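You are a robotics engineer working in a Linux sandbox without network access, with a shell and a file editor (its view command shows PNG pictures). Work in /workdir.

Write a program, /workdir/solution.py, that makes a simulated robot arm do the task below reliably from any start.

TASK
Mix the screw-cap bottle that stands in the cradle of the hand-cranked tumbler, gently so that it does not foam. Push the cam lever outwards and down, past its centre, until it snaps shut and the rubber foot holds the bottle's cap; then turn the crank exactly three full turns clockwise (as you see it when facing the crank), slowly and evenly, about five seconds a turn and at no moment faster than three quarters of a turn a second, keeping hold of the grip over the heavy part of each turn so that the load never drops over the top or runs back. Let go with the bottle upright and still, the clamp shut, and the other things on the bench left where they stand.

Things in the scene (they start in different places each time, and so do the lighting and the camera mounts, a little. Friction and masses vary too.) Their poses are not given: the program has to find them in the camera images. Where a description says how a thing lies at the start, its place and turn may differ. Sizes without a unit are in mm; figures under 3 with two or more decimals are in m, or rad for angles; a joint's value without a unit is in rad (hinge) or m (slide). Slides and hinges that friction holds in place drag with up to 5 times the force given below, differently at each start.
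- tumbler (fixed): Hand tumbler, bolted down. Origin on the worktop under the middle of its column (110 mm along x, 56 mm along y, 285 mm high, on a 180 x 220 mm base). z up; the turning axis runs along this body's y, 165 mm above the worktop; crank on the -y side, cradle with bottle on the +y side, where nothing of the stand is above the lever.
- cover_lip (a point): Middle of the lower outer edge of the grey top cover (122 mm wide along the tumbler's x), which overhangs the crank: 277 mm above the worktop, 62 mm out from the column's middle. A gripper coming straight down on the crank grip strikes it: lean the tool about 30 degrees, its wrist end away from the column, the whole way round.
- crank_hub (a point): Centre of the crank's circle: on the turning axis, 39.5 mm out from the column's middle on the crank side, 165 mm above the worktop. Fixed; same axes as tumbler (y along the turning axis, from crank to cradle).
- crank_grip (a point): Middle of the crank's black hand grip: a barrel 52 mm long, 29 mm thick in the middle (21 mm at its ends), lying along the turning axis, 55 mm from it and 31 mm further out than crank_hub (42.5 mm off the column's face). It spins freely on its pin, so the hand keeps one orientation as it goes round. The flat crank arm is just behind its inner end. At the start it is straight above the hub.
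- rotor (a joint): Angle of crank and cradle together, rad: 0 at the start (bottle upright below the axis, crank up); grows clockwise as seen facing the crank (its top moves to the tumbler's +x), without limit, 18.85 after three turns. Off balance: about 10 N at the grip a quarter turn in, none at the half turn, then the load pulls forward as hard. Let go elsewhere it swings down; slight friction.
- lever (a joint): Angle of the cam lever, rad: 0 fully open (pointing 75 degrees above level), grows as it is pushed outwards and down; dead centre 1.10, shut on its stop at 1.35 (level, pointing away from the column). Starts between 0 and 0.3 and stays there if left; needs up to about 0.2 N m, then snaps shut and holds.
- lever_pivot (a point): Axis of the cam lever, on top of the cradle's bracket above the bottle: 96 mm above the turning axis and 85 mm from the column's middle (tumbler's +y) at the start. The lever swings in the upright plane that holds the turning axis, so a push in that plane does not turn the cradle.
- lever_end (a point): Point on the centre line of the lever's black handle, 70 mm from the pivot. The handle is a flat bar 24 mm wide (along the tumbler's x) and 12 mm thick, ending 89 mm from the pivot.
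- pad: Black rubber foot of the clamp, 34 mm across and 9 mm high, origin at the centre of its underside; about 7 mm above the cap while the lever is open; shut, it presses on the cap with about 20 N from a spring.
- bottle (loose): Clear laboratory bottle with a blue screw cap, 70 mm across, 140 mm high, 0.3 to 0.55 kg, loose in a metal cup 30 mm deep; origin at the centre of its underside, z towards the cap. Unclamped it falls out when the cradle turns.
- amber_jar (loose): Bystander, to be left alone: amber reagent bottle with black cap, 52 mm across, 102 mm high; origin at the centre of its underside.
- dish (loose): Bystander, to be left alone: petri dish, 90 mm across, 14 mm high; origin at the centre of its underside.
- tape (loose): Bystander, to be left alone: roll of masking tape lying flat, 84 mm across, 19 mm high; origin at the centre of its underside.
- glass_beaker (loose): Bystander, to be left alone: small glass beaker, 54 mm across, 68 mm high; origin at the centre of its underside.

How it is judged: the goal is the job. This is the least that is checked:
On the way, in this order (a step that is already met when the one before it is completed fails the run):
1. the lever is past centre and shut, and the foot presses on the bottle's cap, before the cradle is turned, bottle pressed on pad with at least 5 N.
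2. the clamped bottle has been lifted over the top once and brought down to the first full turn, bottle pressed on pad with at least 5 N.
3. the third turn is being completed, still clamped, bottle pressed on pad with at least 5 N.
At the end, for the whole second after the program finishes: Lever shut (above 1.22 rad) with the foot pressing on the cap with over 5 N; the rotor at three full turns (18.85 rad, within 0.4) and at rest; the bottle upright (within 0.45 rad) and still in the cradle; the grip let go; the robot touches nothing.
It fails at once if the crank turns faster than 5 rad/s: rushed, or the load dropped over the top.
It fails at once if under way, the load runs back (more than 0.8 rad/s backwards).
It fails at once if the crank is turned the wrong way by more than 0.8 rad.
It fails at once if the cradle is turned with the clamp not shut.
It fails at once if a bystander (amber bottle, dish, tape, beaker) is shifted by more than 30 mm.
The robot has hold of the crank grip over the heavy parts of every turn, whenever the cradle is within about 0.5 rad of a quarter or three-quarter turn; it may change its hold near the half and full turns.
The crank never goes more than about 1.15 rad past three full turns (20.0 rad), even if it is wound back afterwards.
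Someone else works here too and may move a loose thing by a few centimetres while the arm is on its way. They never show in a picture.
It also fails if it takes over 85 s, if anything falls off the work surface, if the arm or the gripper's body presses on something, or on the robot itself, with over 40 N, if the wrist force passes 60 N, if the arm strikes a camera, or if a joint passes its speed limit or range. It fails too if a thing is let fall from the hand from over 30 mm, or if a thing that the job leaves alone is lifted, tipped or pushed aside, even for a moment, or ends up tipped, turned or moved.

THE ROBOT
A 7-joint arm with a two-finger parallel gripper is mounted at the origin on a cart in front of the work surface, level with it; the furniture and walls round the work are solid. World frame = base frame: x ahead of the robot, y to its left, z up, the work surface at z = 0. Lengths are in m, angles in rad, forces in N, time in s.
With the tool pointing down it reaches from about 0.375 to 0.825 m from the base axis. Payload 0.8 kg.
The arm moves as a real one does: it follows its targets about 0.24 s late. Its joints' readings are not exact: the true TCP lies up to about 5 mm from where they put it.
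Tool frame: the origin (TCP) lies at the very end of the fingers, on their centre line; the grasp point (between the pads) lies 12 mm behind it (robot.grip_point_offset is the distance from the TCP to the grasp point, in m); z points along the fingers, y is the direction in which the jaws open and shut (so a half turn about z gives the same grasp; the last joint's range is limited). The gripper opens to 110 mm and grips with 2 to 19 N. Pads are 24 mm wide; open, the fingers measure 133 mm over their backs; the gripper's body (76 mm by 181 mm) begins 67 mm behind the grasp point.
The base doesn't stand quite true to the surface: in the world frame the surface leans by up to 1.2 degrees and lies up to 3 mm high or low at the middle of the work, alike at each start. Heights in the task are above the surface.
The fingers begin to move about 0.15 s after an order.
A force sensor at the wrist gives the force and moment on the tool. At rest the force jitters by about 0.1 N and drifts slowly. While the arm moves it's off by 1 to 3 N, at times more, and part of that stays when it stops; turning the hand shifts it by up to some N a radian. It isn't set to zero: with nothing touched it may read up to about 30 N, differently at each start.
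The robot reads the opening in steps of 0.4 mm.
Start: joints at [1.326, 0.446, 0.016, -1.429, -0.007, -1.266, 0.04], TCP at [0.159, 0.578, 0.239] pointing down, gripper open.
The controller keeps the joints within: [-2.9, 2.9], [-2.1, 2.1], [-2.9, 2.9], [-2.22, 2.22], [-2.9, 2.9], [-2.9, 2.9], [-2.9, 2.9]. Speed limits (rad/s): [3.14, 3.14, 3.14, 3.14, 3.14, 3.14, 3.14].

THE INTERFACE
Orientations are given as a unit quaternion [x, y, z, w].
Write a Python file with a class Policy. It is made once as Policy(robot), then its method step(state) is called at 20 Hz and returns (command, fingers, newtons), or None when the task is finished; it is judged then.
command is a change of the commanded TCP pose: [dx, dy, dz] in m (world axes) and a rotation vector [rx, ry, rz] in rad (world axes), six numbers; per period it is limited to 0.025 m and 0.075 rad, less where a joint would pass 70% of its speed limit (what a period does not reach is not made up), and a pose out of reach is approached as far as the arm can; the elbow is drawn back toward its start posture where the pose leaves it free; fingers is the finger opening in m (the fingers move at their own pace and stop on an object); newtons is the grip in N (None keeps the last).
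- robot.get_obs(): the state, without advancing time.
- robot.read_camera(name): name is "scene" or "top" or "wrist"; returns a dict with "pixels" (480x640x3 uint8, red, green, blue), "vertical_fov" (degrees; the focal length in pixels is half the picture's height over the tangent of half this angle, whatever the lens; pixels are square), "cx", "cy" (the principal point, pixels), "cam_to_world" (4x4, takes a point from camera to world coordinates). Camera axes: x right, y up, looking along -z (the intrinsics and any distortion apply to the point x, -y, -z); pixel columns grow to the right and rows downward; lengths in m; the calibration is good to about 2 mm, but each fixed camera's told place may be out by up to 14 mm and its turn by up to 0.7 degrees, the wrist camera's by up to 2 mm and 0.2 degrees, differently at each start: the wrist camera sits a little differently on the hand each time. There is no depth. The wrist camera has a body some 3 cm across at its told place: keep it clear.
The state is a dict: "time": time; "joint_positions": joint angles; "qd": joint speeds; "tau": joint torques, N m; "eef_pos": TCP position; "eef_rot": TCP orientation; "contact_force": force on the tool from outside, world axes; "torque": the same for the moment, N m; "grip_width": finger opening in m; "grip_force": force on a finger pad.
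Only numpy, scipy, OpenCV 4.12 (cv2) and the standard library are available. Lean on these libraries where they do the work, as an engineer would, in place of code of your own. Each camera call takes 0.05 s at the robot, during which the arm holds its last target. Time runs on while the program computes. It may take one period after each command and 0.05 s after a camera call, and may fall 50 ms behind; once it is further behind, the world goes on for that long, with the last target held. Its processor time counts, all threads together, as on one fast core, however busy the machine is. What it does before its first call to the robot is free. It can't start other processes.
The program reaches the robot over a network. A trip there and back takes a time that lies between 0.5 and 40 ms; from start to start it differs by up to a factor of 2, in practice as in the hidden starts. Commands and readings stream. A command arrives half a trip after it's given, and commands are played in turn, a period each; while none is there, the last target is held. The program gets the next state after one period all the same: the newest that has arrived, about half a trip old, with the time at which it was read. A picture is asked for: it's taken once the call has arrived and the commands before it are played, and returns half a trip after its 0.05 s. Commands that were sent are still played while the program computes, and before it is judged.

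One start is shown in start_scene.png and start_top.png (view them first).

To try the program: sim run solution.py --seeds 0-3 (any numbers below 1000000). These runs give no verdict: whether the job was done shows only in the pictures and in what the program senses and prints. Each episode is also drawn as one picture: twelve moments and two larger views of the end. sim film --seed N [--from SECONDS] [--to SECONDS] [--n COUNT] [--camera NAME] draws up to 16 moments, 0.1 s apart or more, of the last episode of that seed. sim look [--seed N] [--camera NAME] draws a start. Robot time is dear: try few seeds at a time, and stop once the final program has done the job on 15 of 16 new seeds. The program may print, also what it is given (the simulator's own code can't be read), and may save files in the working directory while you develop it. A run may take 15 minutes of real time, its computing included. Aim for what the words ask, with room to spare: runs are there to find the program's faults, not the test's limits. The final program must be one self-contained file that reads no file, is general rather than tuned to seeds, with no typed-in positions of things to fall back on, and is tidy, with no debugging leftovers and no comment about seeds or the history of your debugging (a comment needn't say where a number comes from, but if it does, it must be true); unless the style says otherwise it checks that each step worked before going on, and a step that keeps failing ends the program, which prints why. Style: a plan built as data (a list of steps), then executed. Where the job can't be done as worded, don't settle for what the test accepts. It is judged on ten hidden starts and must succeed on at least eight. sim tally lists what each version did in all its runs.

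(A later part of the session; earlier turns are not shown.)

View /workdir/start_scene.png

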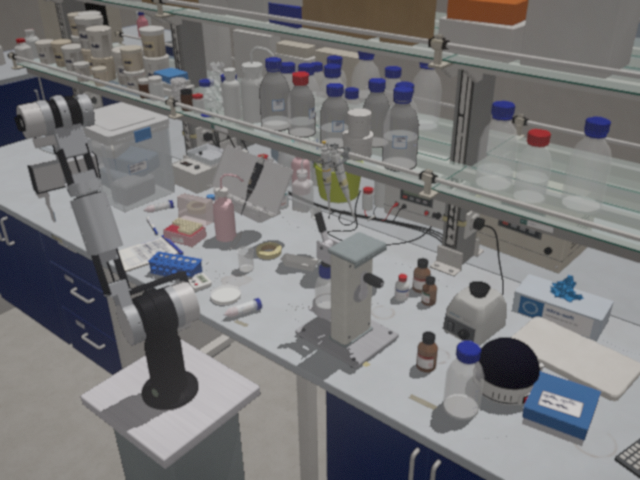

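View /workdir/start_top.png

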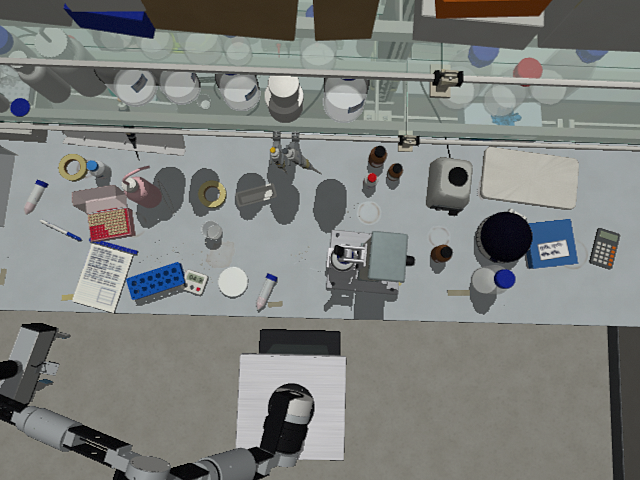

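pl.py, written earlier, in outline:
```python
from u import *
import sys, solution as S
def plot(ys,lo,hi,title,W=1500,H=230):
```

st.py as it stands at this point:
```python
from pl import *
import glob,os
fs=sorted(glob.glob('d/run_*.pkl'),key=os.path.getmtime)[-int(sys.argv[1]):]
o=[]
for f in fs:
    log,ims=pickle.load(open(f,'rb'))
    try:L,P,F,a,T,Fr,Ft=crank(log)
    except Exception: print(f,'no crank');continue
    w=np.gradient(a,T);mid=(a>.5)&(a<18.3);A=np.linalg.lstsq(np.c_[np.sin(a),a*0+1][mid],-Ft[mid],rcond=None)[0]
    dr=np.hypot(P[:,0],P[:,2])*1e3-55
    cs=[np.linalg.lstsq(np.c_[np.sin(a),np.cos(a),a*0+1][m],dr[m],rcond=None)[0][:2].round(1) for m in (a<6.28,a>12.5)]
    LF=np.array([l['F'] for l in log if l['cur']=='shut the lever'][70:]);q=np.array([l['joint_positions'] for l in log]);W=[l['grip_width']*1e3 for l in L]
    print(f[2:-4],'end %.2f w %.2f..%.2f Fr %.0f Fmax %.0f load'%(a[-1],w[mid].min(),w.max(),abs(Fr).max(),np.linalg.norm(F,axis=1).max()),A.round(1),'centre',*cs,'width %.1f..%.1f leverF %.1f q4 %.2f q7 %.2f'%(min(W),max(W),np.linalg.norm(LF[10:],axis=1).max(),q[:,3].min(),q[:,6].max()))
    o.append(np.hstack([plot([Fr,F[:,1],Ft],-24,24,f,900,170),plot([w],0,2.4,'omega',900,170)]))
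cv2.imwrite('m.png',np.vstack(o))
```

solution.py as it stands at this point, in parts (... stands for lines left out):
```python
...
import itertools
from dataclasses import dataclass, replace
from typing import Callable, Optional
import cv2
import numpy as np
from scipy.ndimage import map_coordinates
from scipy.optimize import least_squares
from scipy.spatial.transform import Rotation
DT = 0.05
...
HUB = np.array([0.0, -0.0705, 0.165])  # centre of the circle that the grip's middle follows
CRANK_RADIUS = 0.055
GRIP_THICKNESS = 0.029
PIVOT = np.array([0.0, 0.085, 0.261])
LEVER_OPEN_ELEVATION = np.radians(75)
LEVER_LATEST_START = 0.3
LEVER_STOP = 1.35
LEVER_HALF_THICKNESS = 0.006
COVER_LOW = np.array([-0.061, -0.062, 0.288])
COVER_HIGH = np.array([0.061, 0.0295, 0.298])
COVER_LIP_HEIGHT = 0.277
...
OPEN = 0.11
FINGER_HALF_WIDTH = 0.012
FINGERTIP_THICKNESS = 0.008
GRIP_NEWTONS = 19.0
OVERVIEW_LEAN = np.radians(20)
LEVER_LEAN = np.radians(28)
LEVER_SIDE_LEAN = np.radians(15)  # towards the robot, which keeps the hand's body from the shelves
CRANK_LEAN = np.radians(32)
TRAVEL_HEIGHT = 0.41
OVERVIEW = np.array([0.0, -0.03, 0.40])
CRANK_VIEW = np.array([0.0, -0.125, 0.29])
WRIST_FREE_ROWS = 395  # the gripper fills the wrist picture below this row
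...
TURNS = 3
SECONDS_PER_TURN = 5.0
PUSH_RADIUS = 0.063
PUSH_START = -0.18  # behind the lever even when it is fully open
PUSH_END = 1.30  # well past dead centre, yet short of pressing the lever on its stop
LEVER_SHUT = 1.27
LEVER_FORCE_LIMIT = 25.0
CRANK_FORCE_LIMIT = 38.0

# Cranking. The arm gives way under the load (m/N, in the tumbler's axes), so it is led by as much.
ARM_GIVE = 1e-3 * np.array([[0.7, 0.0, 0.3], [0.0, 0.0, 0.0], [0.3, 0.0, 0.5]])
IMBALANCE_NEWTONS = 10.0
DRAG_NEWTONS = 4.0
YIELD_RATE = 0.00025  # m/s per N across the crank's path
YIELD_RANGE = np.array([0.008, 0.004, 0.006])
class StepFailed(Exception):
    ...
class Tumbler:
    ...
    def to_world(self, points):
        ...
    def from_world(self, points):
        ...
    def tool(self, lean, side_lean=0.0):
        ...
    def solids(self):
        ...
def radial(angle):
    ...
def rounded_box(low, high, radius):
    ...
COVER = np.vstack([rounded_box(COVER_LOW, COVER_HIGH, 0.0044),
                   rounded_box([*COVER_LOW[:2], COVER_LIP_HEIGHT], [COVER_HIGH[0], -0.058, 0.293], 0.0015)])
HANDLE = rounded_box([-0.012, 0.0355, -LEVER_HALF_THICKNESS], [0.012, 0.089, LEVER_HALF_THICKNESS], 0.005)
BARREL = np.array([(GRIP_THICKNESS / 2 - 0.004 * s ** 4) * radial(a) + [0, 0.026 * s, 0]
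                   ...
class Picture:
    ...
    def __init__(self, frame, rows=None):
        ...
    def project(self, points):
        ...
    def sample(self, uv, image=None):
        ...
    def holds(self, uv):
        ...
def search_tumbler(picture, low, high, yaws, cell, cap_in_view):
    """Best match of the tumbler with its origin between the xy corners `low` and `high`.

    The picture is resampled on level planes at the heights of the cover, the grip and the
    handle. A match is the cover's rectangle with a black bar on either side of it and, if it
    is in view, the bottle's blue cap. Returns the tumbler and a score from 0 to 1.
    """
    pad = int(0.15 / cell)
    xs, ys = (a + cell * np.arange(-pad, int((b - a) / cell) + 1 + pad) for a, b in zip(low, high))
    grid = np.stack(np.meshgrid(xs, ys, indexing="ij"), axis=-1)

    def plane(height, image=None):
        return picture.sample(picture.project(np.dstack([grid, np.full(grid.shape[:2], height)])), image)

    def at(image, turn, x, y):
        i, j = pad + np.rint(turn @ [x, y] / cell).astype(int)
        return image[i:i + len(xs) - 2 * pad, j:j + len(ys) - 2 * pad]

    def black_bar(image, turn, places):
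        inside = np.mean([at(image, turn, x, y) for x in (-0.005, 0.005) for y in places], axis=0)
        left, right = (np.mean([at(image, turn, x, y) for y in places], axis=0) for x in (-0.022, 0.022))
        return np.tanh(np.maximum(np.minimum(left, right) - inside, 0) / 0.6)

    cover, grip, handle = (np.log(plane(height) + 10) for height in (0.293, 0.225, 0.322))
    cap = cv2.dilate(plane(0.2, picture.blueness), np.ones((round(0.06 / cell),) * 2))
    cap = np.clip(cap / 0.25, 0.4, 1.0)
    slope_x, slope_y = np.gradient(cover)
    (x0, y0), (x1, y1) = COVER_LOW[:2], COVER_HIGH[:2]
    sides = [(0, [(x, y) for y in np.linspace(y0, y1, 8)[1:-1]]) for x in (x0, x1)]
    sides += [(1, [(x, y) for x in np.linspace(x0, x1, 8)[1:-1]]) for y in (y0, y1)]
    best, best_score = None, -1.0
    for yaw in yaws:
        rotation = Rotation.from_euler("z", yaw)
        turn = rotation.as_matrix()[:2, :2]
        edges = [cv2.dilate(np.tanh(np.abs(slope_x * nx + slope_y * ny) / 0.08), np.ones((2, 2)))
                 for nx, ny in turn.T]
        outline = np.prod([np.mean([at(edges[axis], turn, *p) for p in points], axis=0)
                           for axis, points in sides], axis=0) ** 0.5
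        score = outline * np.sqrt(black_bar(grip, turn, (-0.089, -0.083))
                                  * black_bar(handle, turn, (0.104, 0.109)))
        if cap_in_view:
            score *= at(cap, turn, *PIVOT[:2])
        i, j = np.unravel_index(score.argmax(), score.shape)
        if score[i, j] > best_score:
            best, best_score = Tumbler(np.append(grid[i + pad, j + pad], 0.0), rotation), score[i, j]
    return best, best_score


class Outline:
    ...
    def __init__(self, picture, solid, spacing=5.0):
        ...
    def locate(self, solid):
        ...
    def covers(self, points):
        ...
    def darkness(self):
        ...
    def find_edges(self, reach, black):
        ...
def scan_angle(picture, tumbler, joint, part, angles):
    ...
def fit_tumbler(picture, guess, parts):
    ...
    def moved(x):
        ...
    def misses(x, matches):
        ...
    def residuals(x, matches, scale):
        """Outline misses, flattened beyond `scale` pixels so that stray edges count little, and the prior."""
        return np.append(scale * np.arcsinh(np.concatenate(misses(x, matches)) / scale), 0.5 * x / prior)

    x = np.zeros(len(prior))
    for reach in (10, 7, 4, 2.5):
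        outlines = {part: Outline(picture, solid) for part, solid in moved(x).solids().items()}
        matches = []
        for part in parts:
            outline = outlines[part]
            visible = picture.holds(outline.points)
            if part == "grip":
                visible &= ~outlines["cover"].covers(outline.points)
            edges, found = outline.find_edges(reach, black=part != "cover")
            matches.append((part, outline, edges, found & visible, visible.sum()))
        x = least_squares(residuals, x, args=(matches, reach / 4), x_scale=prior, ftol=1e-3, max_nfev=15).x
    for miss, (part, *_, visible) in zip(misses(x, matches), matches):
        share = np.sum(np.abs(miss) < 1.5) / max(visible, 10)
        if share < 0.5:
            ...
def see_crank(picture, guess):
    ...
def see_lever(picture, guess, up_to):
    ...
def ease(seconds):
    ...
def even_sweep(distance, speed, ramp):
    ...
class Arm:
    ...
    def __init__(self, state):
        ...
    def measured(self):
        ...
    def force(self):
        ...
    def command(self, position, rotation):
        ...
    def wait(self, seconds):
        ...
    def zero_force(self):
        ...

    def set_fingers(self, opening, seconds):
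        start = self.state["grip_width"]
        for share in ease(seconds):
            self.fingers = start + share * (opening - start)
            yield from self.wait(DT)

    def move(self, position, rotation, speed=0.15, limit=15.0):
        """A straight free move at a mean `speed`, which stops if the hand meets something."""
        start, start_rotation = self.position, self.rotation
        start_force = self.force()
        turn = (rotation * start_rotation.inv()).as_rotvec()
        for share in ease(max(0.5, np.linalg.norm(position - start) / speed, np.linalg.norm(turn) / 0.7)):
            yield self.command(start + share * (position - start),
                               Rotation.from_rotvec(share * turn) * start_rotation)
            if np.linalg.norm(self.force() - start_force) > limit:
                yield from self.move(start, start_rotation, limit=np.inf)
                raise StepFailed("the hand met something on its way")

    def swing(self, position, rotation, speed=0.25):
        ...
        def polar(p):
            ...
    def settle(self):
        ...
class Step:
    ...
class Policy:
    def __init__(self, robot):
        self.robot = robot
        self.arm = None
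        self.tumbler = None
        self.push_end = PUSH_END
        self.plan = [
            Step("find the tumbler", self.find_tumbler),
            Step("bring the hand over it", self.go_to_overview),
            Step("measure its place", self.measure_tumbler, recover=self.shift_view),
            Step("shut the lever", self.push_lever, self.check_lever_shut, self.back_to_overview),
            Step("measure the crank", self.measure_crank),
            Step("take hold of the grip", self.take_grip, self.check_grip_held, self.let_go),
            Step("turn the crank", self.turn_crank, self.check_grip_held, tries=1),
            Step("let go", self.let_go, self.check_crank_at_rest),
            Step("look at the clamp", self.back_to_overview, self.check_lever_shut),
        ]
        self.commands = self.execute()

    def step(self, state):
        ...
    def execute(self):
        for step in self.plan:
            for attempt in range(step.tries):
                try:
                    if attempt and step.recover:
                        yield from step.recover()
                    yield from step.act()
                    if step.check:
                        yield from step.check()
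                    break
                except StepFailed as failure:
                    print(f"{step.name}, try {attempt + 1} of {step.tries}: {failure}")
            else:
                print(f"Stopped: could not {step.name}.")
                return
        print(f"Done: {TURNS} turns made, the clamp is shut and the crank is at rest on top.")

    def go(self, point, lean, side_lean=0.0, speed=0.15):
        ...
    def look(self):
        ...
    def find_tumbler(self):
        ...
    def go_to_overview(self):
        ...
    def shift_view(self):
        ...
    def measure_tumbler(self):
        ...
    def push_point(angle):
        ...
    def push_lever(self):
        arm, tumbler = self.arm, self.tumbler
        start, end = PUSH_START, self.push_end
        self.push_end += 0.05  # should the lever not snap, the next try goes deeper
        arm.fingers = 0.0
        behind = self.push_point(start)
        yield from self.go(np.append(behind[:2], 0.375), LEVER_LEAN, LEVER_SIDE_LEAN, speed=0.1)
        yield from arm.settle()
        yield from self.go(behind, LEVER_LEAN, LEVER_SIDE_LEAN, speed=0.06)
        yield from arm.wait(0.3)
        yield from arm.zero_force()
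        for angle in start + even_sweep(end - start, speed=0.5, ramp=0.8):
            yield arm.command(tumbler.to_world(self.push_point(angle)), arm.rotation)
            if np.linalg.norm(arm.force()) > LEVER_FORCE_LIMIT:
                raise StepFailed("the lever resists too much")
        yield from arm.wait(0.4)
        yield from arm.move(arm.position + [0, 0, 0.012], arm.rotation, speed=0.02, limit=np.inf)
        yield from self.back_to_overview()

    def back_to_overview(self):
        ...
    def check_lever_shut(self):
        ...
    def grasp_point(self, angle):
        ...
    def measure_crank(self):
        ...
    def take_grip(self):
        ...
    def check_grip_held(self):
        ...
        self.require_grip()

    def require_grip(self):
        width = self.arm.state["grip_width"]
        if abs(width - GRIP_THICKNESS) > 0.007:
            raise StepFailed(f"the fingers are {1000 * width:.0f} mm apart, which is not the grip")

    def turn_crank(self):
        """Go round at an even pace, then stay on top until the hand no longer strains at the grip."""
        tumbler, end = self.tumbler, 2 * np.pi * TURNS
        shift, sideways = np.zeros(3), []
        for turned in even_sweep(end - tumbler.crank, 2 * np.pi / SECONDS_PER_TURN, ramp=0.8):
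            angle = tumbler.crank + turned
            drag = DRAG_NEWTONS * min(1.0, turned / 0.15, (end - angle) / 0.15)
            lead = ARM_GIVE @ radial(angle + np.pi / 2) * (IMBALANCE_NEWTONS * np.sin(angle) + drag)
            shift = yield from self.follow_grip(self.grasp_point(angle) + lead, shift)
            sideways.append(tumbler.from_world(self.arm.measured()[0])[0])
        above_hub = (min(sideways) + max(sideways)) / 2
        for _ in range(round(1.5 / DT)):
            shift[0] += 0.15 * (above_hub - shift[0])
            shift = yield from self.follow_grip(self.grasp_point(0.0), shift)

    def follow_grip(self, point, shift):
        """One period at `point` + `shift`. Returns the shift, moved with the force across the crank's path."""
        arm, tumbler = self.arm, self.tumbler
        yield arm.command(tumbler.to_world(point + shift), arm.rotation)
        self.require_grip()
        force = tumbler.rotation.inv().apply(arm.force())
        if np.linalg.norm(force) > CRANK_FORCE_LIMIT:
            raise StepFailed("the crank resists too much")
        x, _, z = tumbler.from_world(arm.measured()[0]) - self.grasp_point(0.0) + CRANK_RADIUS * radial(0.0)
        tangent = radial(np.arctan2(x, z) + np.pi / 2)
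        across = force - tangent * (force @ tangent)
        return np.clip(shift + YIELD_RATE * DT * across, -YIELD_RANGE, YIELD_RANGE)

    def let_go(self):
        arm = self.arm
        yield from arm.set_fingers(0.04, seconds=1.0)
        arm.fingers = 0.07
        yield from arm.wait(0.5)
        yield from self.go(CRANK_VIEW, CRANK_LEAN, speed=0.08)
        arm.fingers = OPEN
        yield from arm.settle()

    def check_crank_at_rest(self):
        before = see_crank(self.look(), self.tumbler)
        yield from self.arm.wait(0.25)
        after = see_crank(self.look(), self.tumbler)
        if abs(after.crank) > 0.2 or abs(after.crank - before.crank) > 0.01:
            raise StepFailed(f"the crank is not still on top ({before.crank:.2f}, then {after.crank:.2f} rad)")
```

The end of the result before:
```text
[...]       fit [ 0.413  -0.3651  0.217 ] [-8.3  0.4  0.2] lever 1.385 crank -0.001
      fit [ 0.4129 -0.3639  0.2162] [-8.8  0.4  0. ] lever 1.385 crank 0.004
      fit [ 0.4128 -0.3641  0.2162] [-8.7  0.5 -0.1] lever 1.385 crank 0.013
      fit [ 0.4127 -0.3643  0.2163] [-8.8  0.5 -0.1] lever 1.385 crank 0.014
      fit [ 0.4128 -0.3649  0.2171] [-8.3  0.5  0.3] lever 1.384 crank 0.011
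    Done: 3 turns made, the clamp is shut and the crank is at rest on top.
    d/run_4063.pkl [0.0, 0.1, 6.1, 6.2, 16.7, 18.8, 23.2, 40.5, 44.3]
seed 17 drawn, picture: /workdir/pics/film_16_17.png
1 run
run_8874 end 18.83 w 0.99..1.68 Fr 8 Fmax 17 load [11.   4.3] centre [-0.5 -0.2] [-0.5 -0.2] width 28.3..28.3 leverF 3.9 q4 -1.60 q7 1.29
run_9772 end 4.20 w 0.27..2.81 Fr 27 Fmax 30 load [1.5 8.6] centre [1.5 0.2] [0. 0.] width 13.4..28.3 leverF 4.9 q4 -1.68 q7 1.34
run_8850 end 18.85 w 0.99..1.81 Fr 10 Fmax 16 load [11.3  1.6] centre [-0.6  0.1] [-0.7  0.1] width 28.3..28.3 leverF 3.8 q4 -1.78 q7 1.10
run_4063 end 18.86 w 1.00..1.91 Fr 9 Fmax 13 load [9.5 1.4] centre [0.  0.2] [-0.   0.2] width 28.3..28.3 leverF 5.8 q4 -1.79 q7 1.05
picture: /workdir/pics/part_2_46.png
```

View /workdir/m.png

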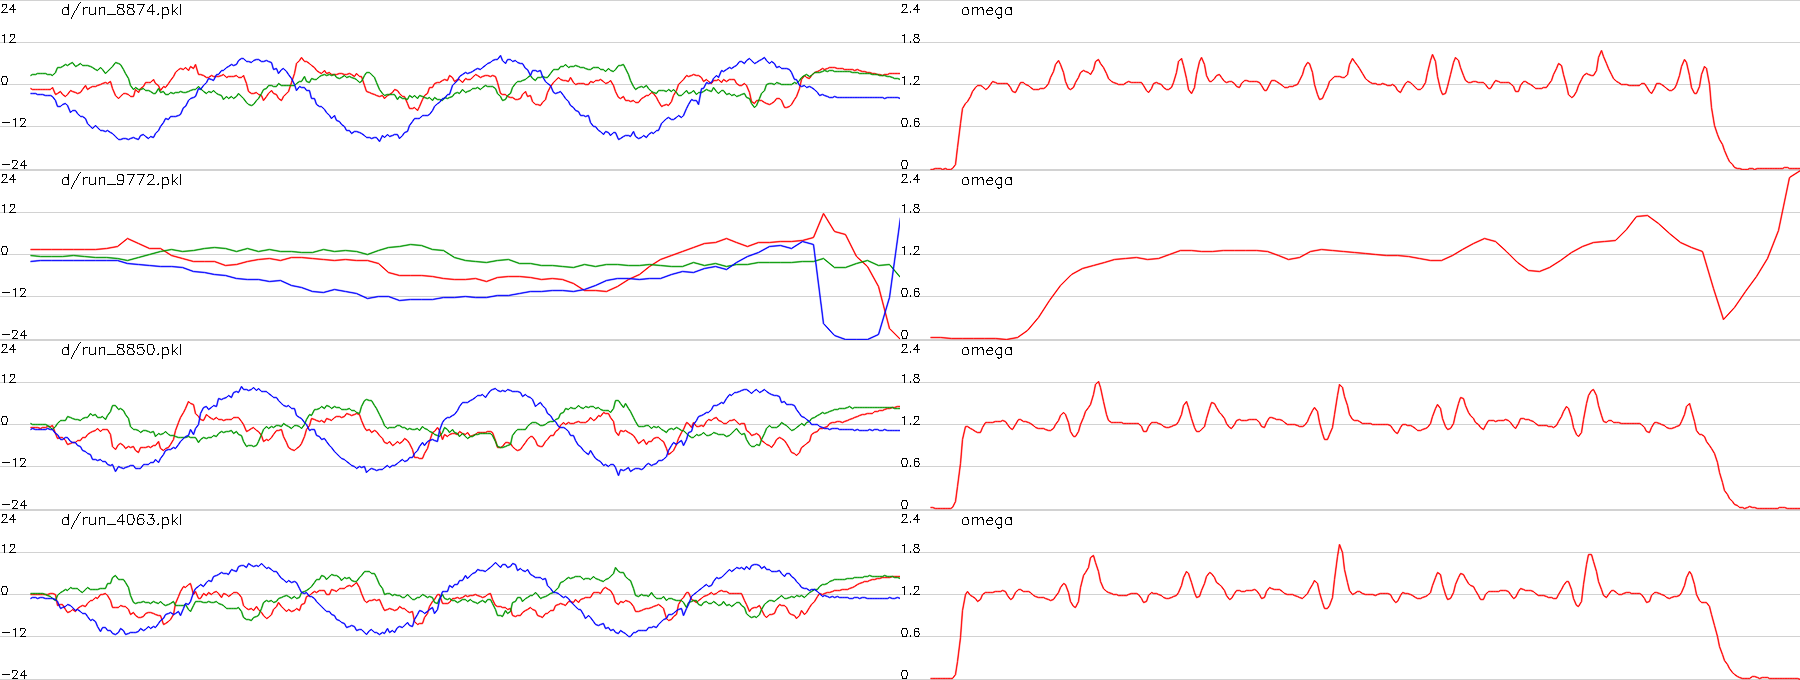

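```bash
cd /workdir; sim film --seed 76 --from 25.5 --to 28.3 --n 12 --camera scene; sim film --seed 76 --from 25.5 --to 28.3 --n 12 --camera top; python3 - <<'E'
from pl import *
log,ims=pickle.load(open('d/run_9772.pkl','rb'))
L,P,F,a,T,Fr,Ft=crank(log)
for i in range(len(L)-16,len(L)):print(round(T[i],2),round(a[i],2),(P[i]*1e3).round(1),F[i].round(1),L[i]['torque'].round(2),L[i]['grip_width'])
E
```

View /workdir/pics/film_14_76.png

View /workdir/pics/part_2_46.png

```text
picture: /workdir/pics/part_3_76.png
picture: /workdir/pics/part_4_76.png
26.28 3.25 [ -5.9  -0.4 -54.9] [ 1.8 -2.8 -3.8] [-1.15 -0.6  -0.16] 0.028268
26.32 3.34 [-10.8  -0.4 -54.3] [ 0.1 -2.9 -2.2] [-0.89 -0.31  0.06] 0.028268
26.38 3.42 [-15.4  -0.4 -53.3] [-1.4 -2.4 -3.1] [-0.82 -0.14  0.19] 0.028268
26.42 3.5 [-19.6  -0.4 -52. ] [-3.3 -2.3 -2.3] [-0.73  0.01  0.3 ] 0.028268
26.48 3.57 [-23.3  -0.4 -50.5] [-3.8 -2.3 -2.2] [-0.68  0.1   0.38] 0.028268
26.52 3.64 [-26.6  -0.4 -48.9] [-3.3 -2.1 -2.4] [-0.65  0.19  0.44] 0.028268
26.58 3.7 [-29.7  -0.5 -47.1] [-5.2 -2.1 -1.4] [-0.59  0.27  0.51] 0.028268
26.62 3.76 [-32.5  -0.5 -45.3] [-5.3 -2.1 -2.3] [-0.61  0.22  0.47] 0.028268
26.68 3.78 [-32.9  -0.5 -44.7] [  8.9  -1.1 -20.9] [-2.63 -1.38 -0.75] 0.028268
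26.72 3.79 [-33.   -0.5 -43.4] [ 14.3  -3.7 -19. ] [-2.85 -2.16 -1.24] 0.028268
26.78 3.82 [-33.   -0.5 -41. ] [ 17.5  -3.6 -21.3] [-3.01 -2.61 -1.51] 0.028268
26.82 3.86 [-33.1  -0.5 -37.9] [ 18.5  -2.7 -15.6] [-2.64 -2.94 -1.63] 0.028268
26.88 3.91 [-33.3  -0.5 -34.5] [ 20.8  -1.8 -15.4] [-2.67 -3.37 -1.84] 0.028268
26.92 3.97 [-33.5  -0.4 -30.6] [ 21.9  -3.2 -10.7] [-2.38 -3.68 -1.92] 0.027504
26.98 4.06 [-33.8  -0.4 -25.7] [24.2 -2.7  2.9] [-1.22 -4.04 -1.93] 0.024066
27.02 4.2 [-34.8  -0.3 -19.4] [18.5 -6.6 22.4] [ 0.24 -3.55 -1.44] 0.01337
```

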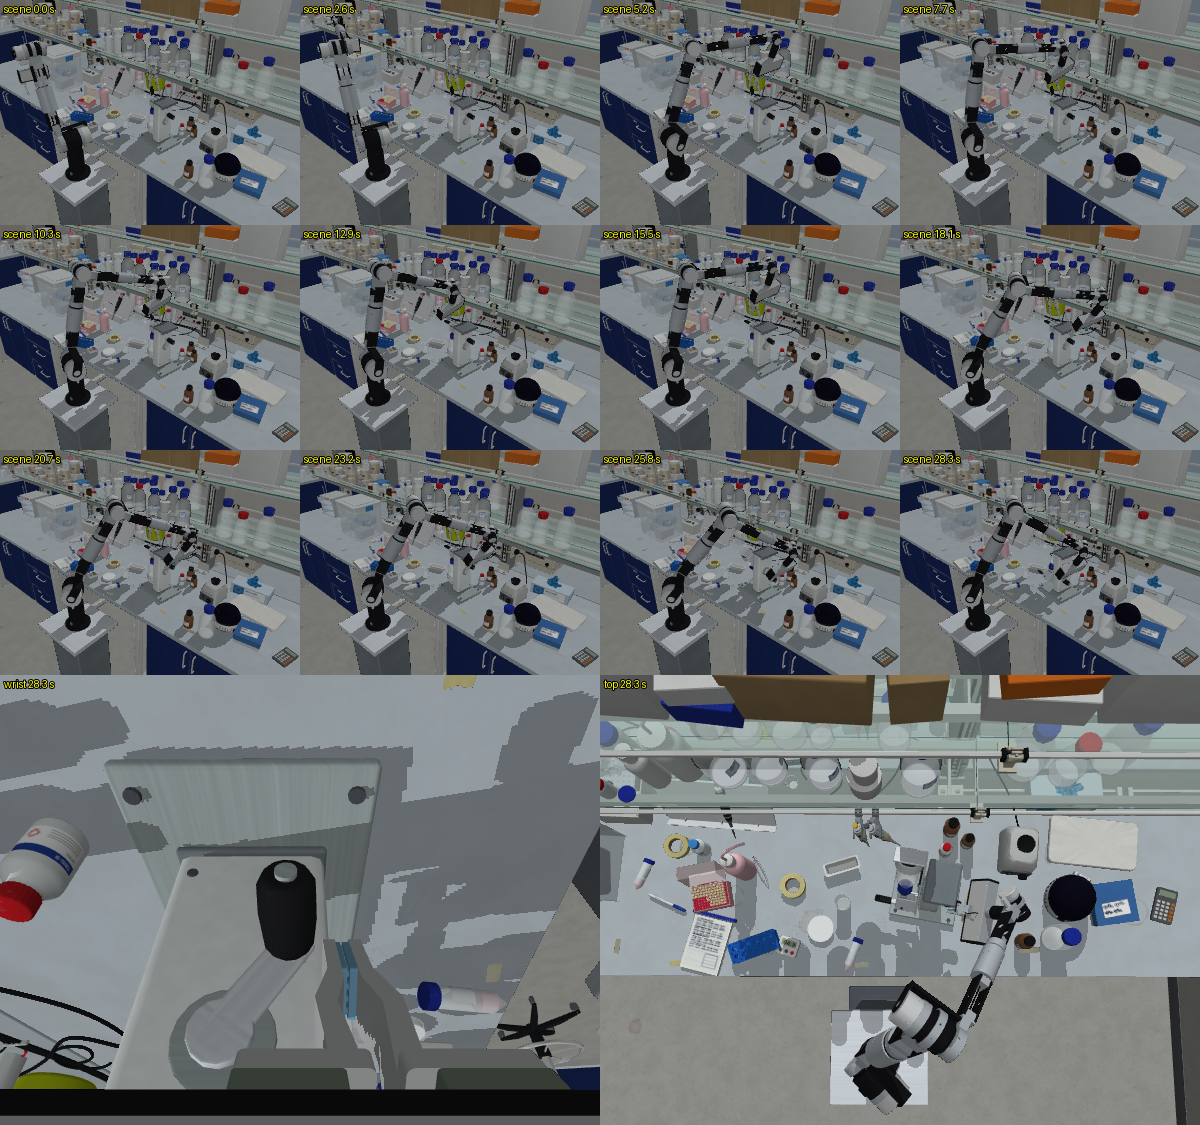

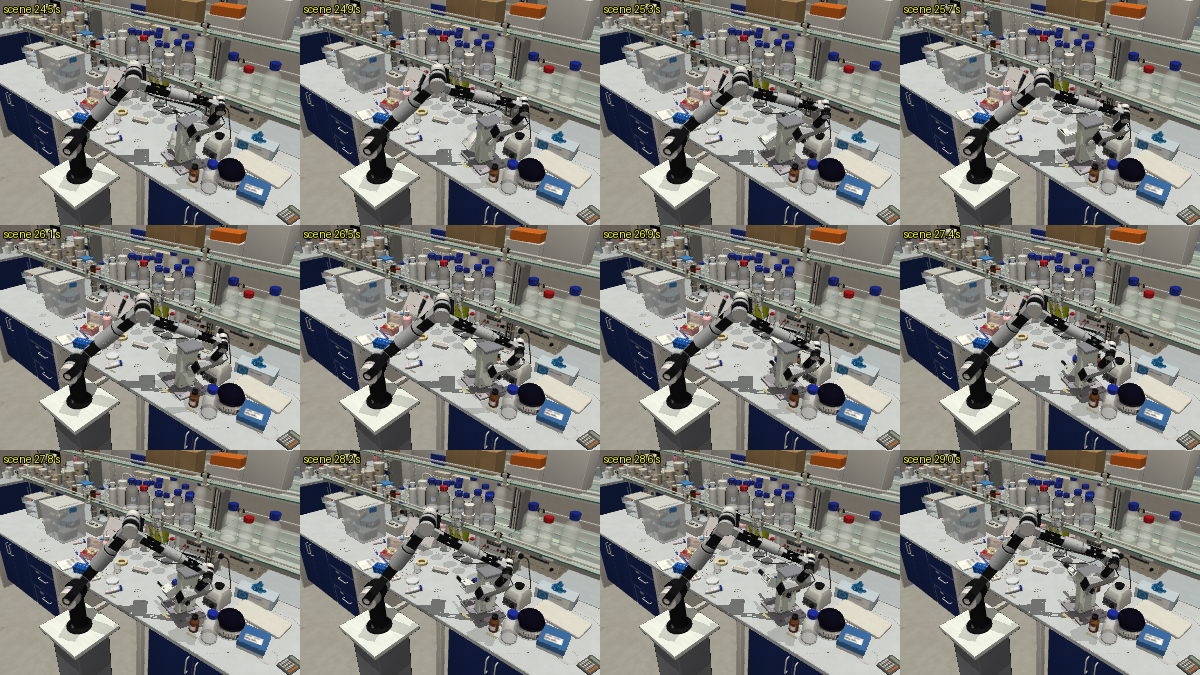

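```bash
cd /workdir; sim film --seed 76 --from 28.2 --to 28.3 --n 1 --camera top;  sim film --seed 76 --from 28.2 --to 28.3 --n 1 --camera scene; python3 -c "
import cv2,numpy as np
for k in (3,4,5,6):print(cv2.imread(f'pics/part_{k}_76.png').shape)
i=cv2.imread('pics/film_14_76.png')
a=cv2.resize(i[790:950,820:1000],None,fx=5,fy=5,interpolation=cv2.INTER_CUBIC)
j=cv2.imread('pics/part_6_76.png');h,w=j.shape[:2]
b=cv2.resize(j[int(h*.28):int(h*.72),int(w*.4):int(w*.77)],(900,800),interpolation=cv2.INTER_CUBIC)
cv2.imwrite('m.png',np.hstack([a,b]))"
```

View /workdir/m.png

```text
picture: /workdir/pics/part_5_76.png
picture: /workdir/pics/part_6_76.png
(675, 1200, 3)
(675, 1200, 3)
(450, 1200, 3)
(450, 1200, 3)
```

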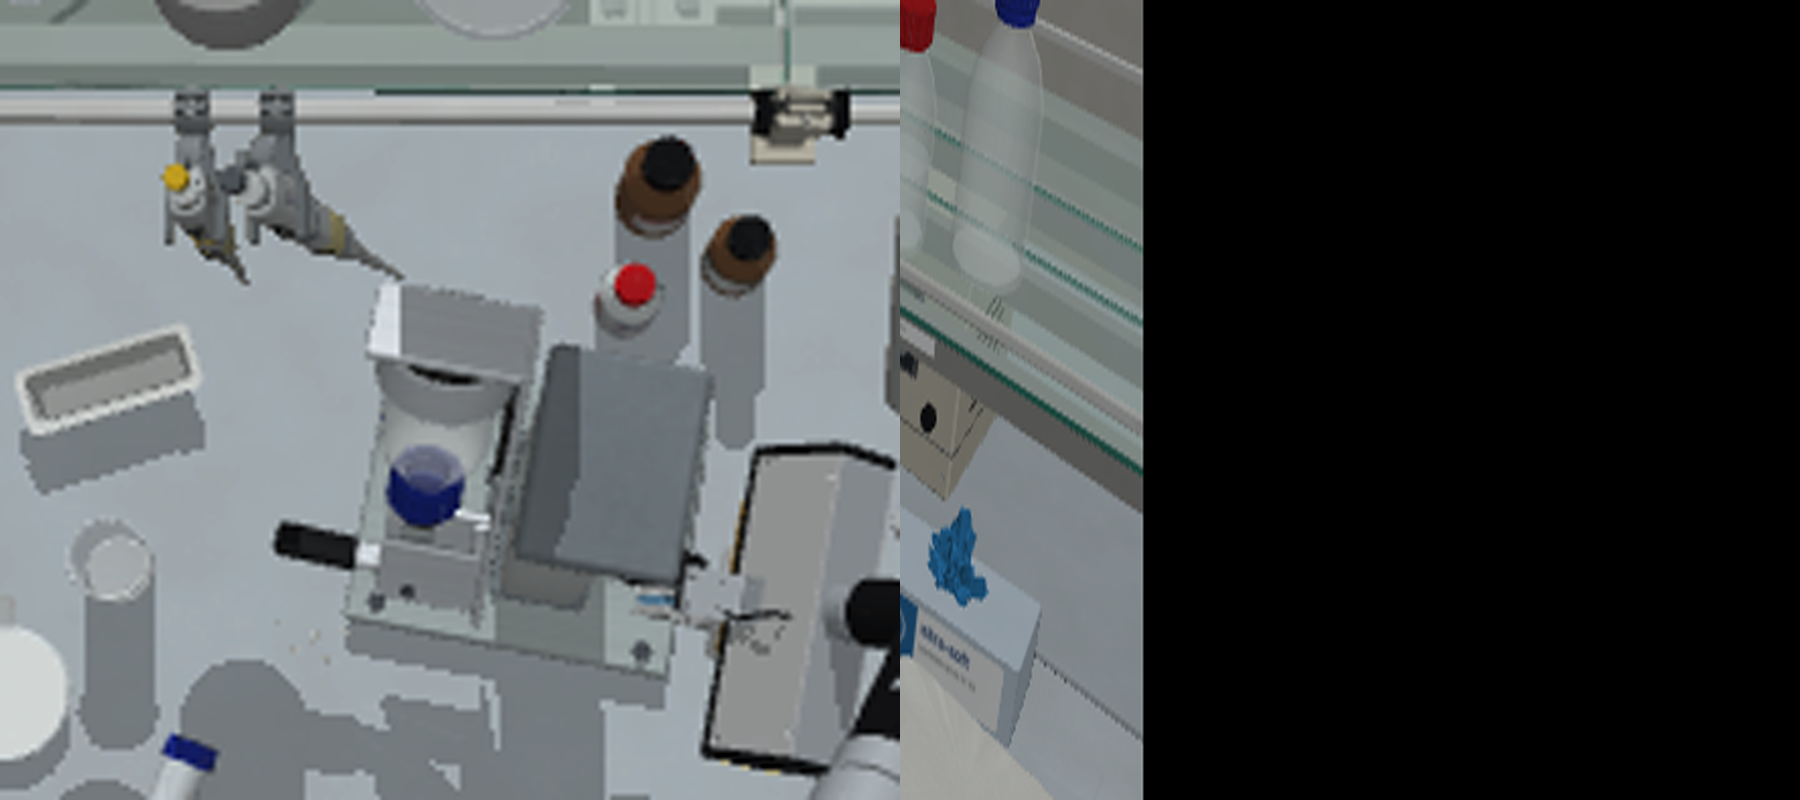

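```bash
cd /workdir; python3 - <<'E'
s=open('solution.py').read()
def rep(a,b):
    global s
    assert s.count(a)==1,a
    s=s.replace(a,b)
def cut(a,b,new):
    global s
    i=s.index(a);j=s.index(b,i) if b else len(s);s=s[:i]+new+s[j:]
rep("CRANK_FORCE_LIMIT = 38.0\n","CRANK_FORCE_LIMIT = 35.0\nJAM_NEWTONS = 18.0  # resistance along the crank's path beyond what the imbalance explains\n")
rep('''    def move(self''','''    def halt(self):
        """Take the target back to where the hand is, so that the arm stops pressing on."""
        goal = self.measured()[0]
        count = 1 + int(np.linalg.norm(goal - self.position) / 0.02)
        for position in np.linspace(self.position, goal, count + 1)[1:]:
            yield self.command(position, self.rotation)

    def move(self''')
rep('''                yield from self.move(start''','''                yield from self.halt()
                yield from self.move(start''')
rep("limit=15.0","limit=12.0")
rep('''                raise StepFailed("the lever resists''','''                yield from arm.halt()
                raise StepFailed("the lever resists''')
cut("    def turn_crank","    def let_go",'''    def turn_crank(self):
        """Go round at an even pace, then stay on top while the strain on the grip eases."""
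        start, end = self.tumbler.crank, 2 * np.pi * TURNS
        shift = np.zeros(3)
        for angle in start + even_sweep(end - start, 2 * np.pi / SECONDS_PER_TURN, ramp=0.8):
            drag = DRAG_NEWTONS * min(1.0, (angle - start) / 0.15, (end - angle) / 0.15)
            lead = ARM_GIVE @ radial(angle + np.pi / 2) * (IMBALANCE_NEWTONS * np.sin(angle) + drag)
            shift = yield from self.follow_grip(self.grasp_point(angle) + lead, shift)
        sideways = np.array(self.spokes)[:, 0]
        above_hub = (sideways.min() + sideways.max()) / 2
        for _ in range(round(1.5 / DT)):
            shift[0] += 0.15 * (above_hub - shift[0])
            shift = yield from self.follow_grip(self.grasp_point(0.0), shift)

    def follow_grip(self, point, shift):
        """One period at `point` + `shift`. Returns the shift, moved with the force across the path."""
        arm, tumbler = self.arm, self.tumbler
        yield arm.command(tumbler.to_world(point + shift), arm.rotation)
        self.spokes.append(tumbler.from_world(arm.measured()[0]) - self.grasp_point(0.0)
                           + CRANK_RADIUS * radial(0.0))
        angle = self.angle_turned()
        tangent = radial(angle + np.pi / 2)
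        force = tumbler.rotation.inv().apply(arm.force())
        resistance = -force @ tangent - IMBALANCE_NEWTONS * np.sin(angle)
        if resistance > JAM_NEWTONS or np.linalg.norm(force) > CRANK_FORCE_LIMIT:
            yield from arm.halt()
            raise StepFailed(f"something blocks the crank or the cradle at {angle:.2f} rad")
        self.require_grip()
        across = force - tangent * (force @ tangent)
        return np.clip(shift + YIELD_RATE * DT * across, -YIELD_RANGE, YIELD_RANGE)

    def angle_turned(self):
        x, _, z = np.transpose(self.spokes)
        return np.unwrap(np.arctan2(x, z))[-1]

    def check_turns(self):
        yield from self.check_grip_held()
        if abs(self.angle_turned() - 2 * np.pi * TURNS) > 0.25:
            raise StepFailed(f"the hand has taken the grip through {self.angle_turned():.2f} rad")

''')
rep("self.turn_crank, self.check_grip_held","self.turn_crank, self.check_turns")
rep("        self.push_end = PUSH_END\n","        self.push_end = PUSH_END\n        self.spokes = []  # from hub to held grip, one per period of cranking\n")
rep("self.check_grip_held, self.let_go)","self.check_grip_held, self.let_go_and_look)")
rep('''    def check_crank_at_rest''','''    def let_go_and_look(self):
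        yield from self.let_go()
        self.tumbler = see_crank(self.look(), self.tumbler)

    def check_crank_at_rest''')
rep('"look at the clamp"','"see that the clamp is still shut"')
rep('"bring the hand over it"','"bring the hand over the tumbler"')
rep('"measure its place"','"measure the tumbler"')
rep('''f"Done: {TURNS} turns made, the clamp is shut and the crank is at rest on top.")''','''f"Done: {self.angle_turned() / (2 * np.pi):.2f} turns, the crank at rest "
              f"{self.tumbler.crank:+.2f} rad from upright, the lever at {self.tumbler.lever:.2f} rad.")''')
rep('''if it
    is in view, the bottle's blue cap. Returns''','''if it
    is in view, the bottle's blue cap. Returns''')
rep("abs(after.crank - before.crank) > 0.01","abs(after.crank - before.crank) > 0.02")
open('solution.py','w').write(s)
E
cat > h.py <<'E'
from pl import *
import glob,re
src=open('solution.py').read().replace("        if share < 0.5:","        print('%s %.2f'%(part[0],share),end=' ')\n        if share < 0.5:")
M={};import types;m=types.ModuleType('m');sys.modules['m']=m;exec(src,m.__dict__)
for f in glob.glob('d/run_*.pkl'):
    log,ims=pickle.load(open(f,'rb'))
    print(f,'top %.2f'%S.search_tumbler(S.Picture(ims[0][1]),(.28,-.55),(.75,.55),np.radians(np.arange(-180,180,5)),.003,True)[1],end=' ')
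    for k in (2,3):
        p=m.Picture(ims[k][1],395);t=m.Tumbler(**ims[k][3])
        m.see_lever(p,t,1.35) if k==2 else m.see_crank(p,t);print('|',end=' ')
    print()
E
python3 h.py; sed -n '1,62p;/^class Arm/,$p' solution.py
```

```text
d/run_4907.pkl top 0.57 c 0.83 g 0.92 c 0.83 g 0.92 h 0.83 | c 0.87 g 0.95 | 
d/run_9772.pkl top 0.72 c 0.92 g 0.92 c 0.93 g 0.92 h 0.83 | c 0.81 g 0.93 | 
d/run_8874.pkl top 0.92 c 0.93 g 0.94 c 0.93 g 0.94 h 0.83 | c 0.90 g 0.97 | 
d/run_4063.pkl top 0.65 c 0.87 g 0.92 c 0.90 g 0.86 h 0.83 | c 0.90 g 0.85 | 
d/run_7449.pkl top 0.88 c 0.93 g 0.92 c 0.93 g 0.92 h 0.84 | c 0.85 g 0.93 | 
d/run_8850.pkl top 0.81 c 0.89 g 0.89 c 0.89 g 0.89 h 0.83 | c 0.88 g 0.93 | 
"""Clamp the bottle in the hand tumbler and crank it through three slow turns.

The top camera gives a rough place of the tumbler; the wrist camera refines it by fitting
the outlines of the cover, the crank grip and the lever handle. The shut fingertips push
the lever over, then the hand takes the grip and follows the crank's circle, yielding to
forces across it. Policy.plan lists the steps and their checks.
"""
import itertools
from dataclasses import dataclass, replace
from typing import Callable, Optional

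import cv2
import numpy as np
from scipy.ndimage import map_coordinates
from scipy.optimize import least_squares
from scipy.spatial.transform import Rotation

DT = 0.05

# The tumbler, in its own frame (m, rad).
HUB = np.array([0.0, -0.0705, 0.165])  # centre of the circle that the grip's middle follows
CRANK_RADIUS = 0.055
GRIP_THICKNESS = 0.029
PIVOT = np.array([0.0, 0.085, 0.261])
LEVER_OPEN_ELEVATION = np.radians(75)
LEVER_LATEST_START = 0.3
LEVER_STOP = 1.35
LEVER_HALF_THICKNESS = 0.006
COVER_LOW = np.array([-0.061, -0.062, 0.288])
COVER_HIGH = np.array([0.061, 0.0295, 0.298])
COVER_LIP_HEIGHT = 0.277

# The hand. It leans with its wrist end towards the tumbler's -y, camera side outermost.
OPEN = 0.11
FINGER_HALF_WIDTH = 0.012
FINGERTIP_THICKNESS = 0.008
GRIP_NEWTONS = 19.0
OVERVIEW_LEAN = np.radians(20)
LEVER_LEAN = np.radians(28)
LEVER_SIDE_LEAN = np.radians(15)  # towards the robot, which keeps the hand's body from the shelves
CRANK_LEAN = np.radians(32)
TRAVEL_HEIGHT = 0.41
OVERVIEW = np.array([0.0, -0.03, 0.40])
CRANK_VIEW = np.array([0.0, -0.125, 0.29])
WRIST_FREE_ROWS = 395  # the gripper fills the wrist picture below this row

# The job.
TURNS = 3
SECONDS_PER_TURN = 5.0
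PUSH_RADIUS = 0.063
PUSH_START = -0.18  # behind the lever even when it is fully open
PUSH_END = 1.30  # well past dead centre, yet short of pressing the lever on its stop
LEVER_SHUT = 1.27
LEVER_FORCE_LIMIT = 25.0
CRANK_FORCE_LIMIT = 35.0
JAM_NEWTONS = 18.0  # resistance along the crank's path beyond what the imbalance explains

# Cranking. The arm gives way under the load (m/N, in the tumbler's axes), so it is led by as much.
ARM_GIVE = 1e-3 * np.array([[0.7, 0.0, 0.3], [0.0, 0.0, 0.0], [0.3, 0.0, 0.5]])
IMBALANCE_NEWTONS = 10.0
DRAG_NEWTONS = 4.0
YIELD_RATE = 0.00025  # m/s per N across the crank's path
class Arm:
    """Turns wanted poses into commands. The moving methods yield one command per period."""

    def __init__(self, state):
        self.state = state
        self.fingers, self.newtons = OPEN, GRIP_NEWTONS
        self.position, self.rotation = self.measured()
        self.tare = np.array(state["contact_force"])

    def measured(self):
        return np.array(self.state["eef_pos"]), Rotation.from_quat(self.state["eef_rot"])

    def force(self):
        return self.state["contact_force"] - self.tare

    def command(self, position, rotation):
        change = np.append(position - self.position, (rotation * self.rotation.inv()).as_rotvec())
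        self.position, self.rotation = position, rotation
        return change, self.fingers, self.newtons

    def wait(self, seconds):
        for _ in range(round(seconds / DT)):
            yield self.command(self.position, self.rotation)

    def zero_force(self):
        readings = []
        for command in self.wait(0.25):
            yield command
            readings.append(self.state["contact_force"])
        self.tare = np.mean(readings, axis=0)

    def set_fingers(self, opening, seconds):
        start = self.state["grip_width"]
        for share in ease(seconds):
            self.fingers = start + share * (opening - start)
            yield from self.wait(DT)

    def halt(self):
        """Take the target back to where the hand is, so that the arm stops pressing on."""
        goal = self.measured()[0]
        count = 1 + int(np.linalg.norm(goal - self.position) / 0.02)
        for position in np.linspace(self.position, goal, count + 1)[1:]:
            yield self.command(position, self.rotation)

    def move(self, position, rotation, speed=0.15, limit=12.0):
        """A straight free move at a mean `speed`, which stops if the hand meets something."""
        start, start_rotation = self.position, self.rotation
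        start_force = self.force()
        turn = (rotation * start_rotation.inv()).as_rotvec()
        for share in ease(max(0.5, np.linalg.norm(position - start) / speed, np.linalg.norm(turn) / 0.7)):
            yield self.command(start + share * (position - start),
                               Rotation.from_rotvec(share * turn) * start_rotation)
            if np.linalg.norm(self.force() - start_force) > limit:
                yield from self.halt()
                yield from self.move(start, start_rotation, limit=np.inf)
                raise StepFailed("the hand met something on its way")

    def swing(self, position, rotation, speed=0.25):
        """A long move that goes round the base, drawn in a little to keep from the shelves."""
        def polar(p):
            return np.array([np.hypot(p[0], p[1]), np.arctan2(p[1], p[0]), p[2]])

        start, end, start_rotation = polar(self.position), polar(position), self.rotation
        sweep = end[1] - start[1]
        twist = (Rotation.from_euler("z", -sweep) * rotation * start_rotation.inv()).as_rotvec()
        seconds = max(np.linalg.norm(position - self.position) / speed,
                      (abs(sweep) + np.linalg.norm(twist)) / 0.85)
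        for share in ease(max(seconds, 0.5)):
            reach, heading, height = start + share * (end - start)
            reach -= 0.3 * max(0.0, reach - 0.35) * np.sin(np.pi * share)
            yield self.command(np.array([reach * np.cos(heading), reach * np.sin(heading), height]),
                               Rotation.from_euler("z", share * sweep)
                               * Rotation.from_rotvec(share * twist) * start_rotation)

    def settle(self):
        """Come to rest in free space, then count further commands from where the hand really is."""
        yield from self.wait(0.7)
        position, rotation = self.measured()
        miss = np.linalg.norm(position - self.position)
        self.position, self.rotation = position, rotation
        if miss > 0.008:
            raise StepFailed(f"the hand stopped {1000 * miss:.0f} mm from its target")


# ---------------------------------------------------------------- the job

@dataclass(frozen=True)
class Step:
    """`act` and `check` yield commands and raise StepFailed; `recover` prepares another try."""
    name: str
    act: Callable
    check: Optional[Callable] = None
    recover: Optional[Callable] = None
    tries: int = 3


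class Policy:
    def __init__(self, robot):
        self.robot = robot
        self.arm = None
        self.tumbler = None
        self.push_end = PUSH_END
        self.spokes = []  # from hub to held grip, one per period of cranking
        self.plan = [
            Step("find the tumbler", self.find_tumbler),
            Step("bring the hand over the tumbler", self.go_to_overview),
            Step("measure the tumbler", self.measure_tumbler, recover=self.shift_view),
            Step("shut the lever", self.push_lever, self.check_lever_shut, self.back_to_overview),
            Step("measure the crank", self.measure_crank),
            Step("take hold of the grip", self.take_grip, self.check_grip_held, self.let_go_and_look),
            Step("turn the crank", self.turn_crank, self.check_turns, tries=1),
            Step("let go", self.let_go, self.check_crank_at_rest),
            Step("see that the clamp is still shut", self.back_to_overview, self.check_lever_shut),
        ]
        self.commands = self.execute()

    def step(self, state):
        if self.arm is None:
            self.arm = Arm(state)
        self.arm.state = state
        return next(self.commands, None)

    def execute(self):
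        for step in self.plan:
            for attempt in range(step.tries):
                try:
                    if attempt and step.recover:
                        yield from step.recover()
                    yield from step.act()
                    if step.check:
                        yield from step.check()
                    break
                except StepFailed as failure:
                    print(f"{step.name}, try {attempt + 1} of {step.tries}: {failure}")
            else:
                print(f"Stopped: could not {step.name}.")
                return
        print(f"Done: {self.angle_turned() / (2 * np.pi):.2f} turns, the crank at rest "
              f"{self.tumbler.crank:+.2f} rad from upright, the lever at {self.tumbler.lever:.2f} rad.")

    def go(self, point, lean, side_lean=0.0, speed=0.15):
        """Move the TCP to a point given in the tumbler's frame."""
        yield from self.arm.move(self.tumbler.to_world(point), self.tumbler.tool(lean, side_lean), speed)

    def look(self):
        return Picture(self.robot.read_camera("wrist"), WRIST_FREE_ROWS)

    # Finding the tumbler

    def find_tumbler(self):
        yield from self.arm.wait(DT)
        picture = Picture(self.robot.read_camera("top"))
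        self.tumbler, score = search_tumbler(picture, (0.28, -0.55), (0.75, 0.55),
                                             np.radians(np.arange(-180, 180, 5)), cell=0.003, cap_in_view=True)
        if score < 0.25:
            raise StepFailed(f"nothing in the top picture looks like it (best match {score:.2f})")

    def go_to_overview(self):
        arm = self.arm
        yield from arm.move(np.append(arm.position[:2], TRAVEL_HEIGHT), arm.rotation)
        yield from arm.swing(self.tumbler.to_world(OVERVIEW), self.tumbler.tool(OVERVIEW_LEAN))
        yield from arm.settle()

    def shift_view(self):
        yield from self.arm.move(self.arm.position + [0, 0, 0.025], self.arm.rotation)
        yield from self.arm.settle()

    def measure_tumbler(self):
        picture, rough = self.look(), self.tumbler
        yaws = rough.rotation.as_euler("ZYX")[0] + np.radians(np.arange(-10, 11, 2))
        found, _ = search_tumbler(picture, rough.origin[:2] - 0.05, rough.origin[:2] + 0.05, yaws,
                                  cell=0.002, cap_in_view=False)
        self.tumbler = see_lever(picture, found, LEVER_LATEST_START)
        yield from self.arm.wait(DT)

    # The lever

    @staticmethod
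    def push_point(angle):
        """TCP, in the tumbler's frame, at which the fingertips touch the lever at `angle`."""
        elevation = LEVER_OPEN_ELEVATION - angle
        standoff = (LEVER_HALF_THICKNESS + FINGER_HALF_WIDTH * abs(np.sin(elevation - LEVER_LEAN))
                    + FINGERTIP_THICKNESS * np.sin(LEVER_SIDE_LEAN) * np.cos(elevation))
        sideways = FINGERTIP_THICKNESS / 2  # the lower finger does the pushing
        return PIVOT + Rotation.from_euler("x", elevation).apply([sideways, PUSH_RADIUS, standoff])

    def push_lever(self):
        arm, tumbler = self.arm, self.tumbler
        start, end = PUSH_START, self.push_end
        self.push_end += 0.05  # should the lever not snap, the next try goes deeper
        arm.fingers = 0.0
        behind = self.push_point(start)
        yield from self.go(np.append(behind[:2], 0.375), LEVER_LEAN, LEVER_SIDE_LEAN, speed=0.1)
        yield from arm.settle()
        yield from self.go(behind, LEVER_LEAN, LEVER_SIDE_LEAN, speed=0.06)
        yield from arm.wait(0.3)
        yield from arm.zero_force()
        for angle in start + even_sweep(end - start, speed=0.5, ramp=0.8):
            yield arm.command(tumbler.to_world(self.push_point(angle)), arm.rotation)
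            if np.linalg.norm(arm.force()) > LEVER_FORCE_LIMIT:
                yield from arm.halt()
                raise StepFailed("the lever resists too much")
        yield from arm.wait(0.4)
        yield from arm.move(arm.position + [0, 0, 0.012], arm.rotation, speed=0.02, limit=np.inf)
        yield from self.back_to_overview()

    def back_to_overview(self):
        arm = self.arm
        yield from arm.move(np.append(arm.position[:2], 0.38), arm.rotation, limit=np.inf)
        arm.fingers = OPEN
        yield from self.go(OVERVIEW, OVERVIEW_LEAN)
        yield from arm.settle()

    def check_lever_shut(self):
        self.tumbler = see_lever(self.look(), self.tumbler, LEVER_STOP)
        yield from self.arm.wait(DT)
        if self.tumbler.lever < LEVER_SHUT:
            raise StepFailed(f"the lever stands at {self.tumbler.lever:.2f} rad, short of its stop")

    # The crank

    def grasp_point(self, angle):
        """TCP, in the tumbler's frame, that has the grip between the pads at a crank angle."""
        along_fingers = np.array([0.0, np.sin(CRANK_LEAN), -np.cos(CRANK_LEAN)])
        return HUB + CRANK_RADIUS * radial(angle) + self.robot.grip_point_offset * along_fingers

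    def measure_crank(self):
        yield from self.go(CRANK_VIEW + [0, 0, 0.07], CRANK_LEAN)
        yield from self.go(CRANK_VIEW, CRANK_LEAN, speed=0.1)
        yield from self.arm.settle()
        self.tumbler = see_crank(self.look(), self.tumbler)

    def take_grip(self):
        arm = self.arm
        arm.fingers = 0.06
        yield from self.go(self.grasp_point(self.tumbler.crank), CRANK_LEAN, speed=0.06)
        yield from arm.wait(0.5)
        yield from arm.zero_force()
        yield from arm.set_fingers(0.02, seconds=1.2)
        arm.fingers = 0.0
        yield from arm.wait(0.6)

    def check_grip_held(self):
        yield from self.arm.wait(DT)
        self.require_grip()

    def require_grip(self):
        width = self.arm.state["grip_width"]
        if abs(width - GRIP_THICKNESS) > 0.007:
            raise StepFailed(f"the fingers are {1000 * width:.0f} mm apart, which is not the grip")

    def turn_crank(self):
        """Go round at an even pace, then stay on top while the strain on the grip eases."""
        start, end = self.tumbler.crank, 2 * np.pi * TURNS
        shift = np.zeros(3)
        for angle in start + even_sweep(end - start, 2 * np.pi / SECONDS_PER_TURN, ramp=0.8):
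            drag = DRAG_NEWTONS * min(1.0, (angle - start) / 0.15, (end - angle) / 0.15)
            lead = ARM_GIVE @ radial(angle + np.pi / 2) * (IMBALANCE_NEWTONS * np.sin(angle) + drag)
            shift = yield from self.follow_grip(self.grasp_point(angle) + lead, shift)
        sideways = np.array(self.spokes)[:, 0]
        above_hub = (sideways.min() + sideways.max()) / 2
        for _ in range(round(1.5 / DT)):
            shift[0] += 0.15 * (above_hub - shift[0])
            shift = yield from self.follow_grip(self.grasp_point(0.0), shift)

    def follow_grip(self, point, shift):
        """One period at `point` + `shift`. Returns the shift, moved with the force across the path."""
        arm, tumbler = self.arm, self.tumbler
        yield arm.command(tumbler.to_world(point + shift), arm.rotation)
        self.spokes.append(tumbler.from_world(arm.measured()[0]) - self.grasp_point(0.0)
                           + CRANK_RADIUS * radial(0.0))
        angle = self.angle_turned()
        tangent = radial(angle + np.pi / 2)
        force = tumbler.rotation.inv().apply(arm.force())
        resistance = -force @ tangent - IMBALANCE_NEWTONS * np.sin(angle)
        if resistance > JAM_NEWTONS or np.linalg.norm(force) > CRANK_FORCE_LIMIT:
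            yield from arm.halt()
            raise StepFailed(f"something blocks the crank or the cradle at {angle:.2f} rad")
        self.require_grip()
        across = force - tangent * (force @ tangent)
        return np.clip(shift + YIELD_RATE * DT * across, -YIELD_RANGE, YIELD_RANGE)

    def angle_turned(self):
        x, _, z = np.transpose(self.spokes)
        return np.unwrap(np.arctan2(x, z))[-1]

    def check_turns(self):
        yield from self.check_grip_held()
        if abs(self.angle_turned() - 2 * np.pi * TURNS) > 0.25:
            raise StepFailed(f"the hand has taken the grip through {self.angle_turned():.2f} rad")

    def let_go(self):
        arm = self.arm
        yield from arm.set_fingers(0.04, seconds=1.0)
        arm.fingers = 0.07
        yield from arm.wait(0.5)
        yield from self.go(CRANK_VIEW, CRANK_LEAN, speed=0.08)
        arm.fingers = OPEN
        yield from arm.settle()

    def let_go_and_look(self):
        yield from self.let_go()
        self.tumbler = see_crank(self.look(), self.tumbler)

    def check_crank_at_rest(self):
        before = see_crank(self.look(), self.tumbler)
        yield from self.arm.wait(0.25)
        after = see_crank(self.look(), self.tumbler)
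        if abs(after.crank) > 0.2 or abs(after.crank - before.crank) > 0.02:
            raise StepFailed(f"the crank is not still on top ({before.crank:.2f}, then {after.crank:.2f} rad)")
```

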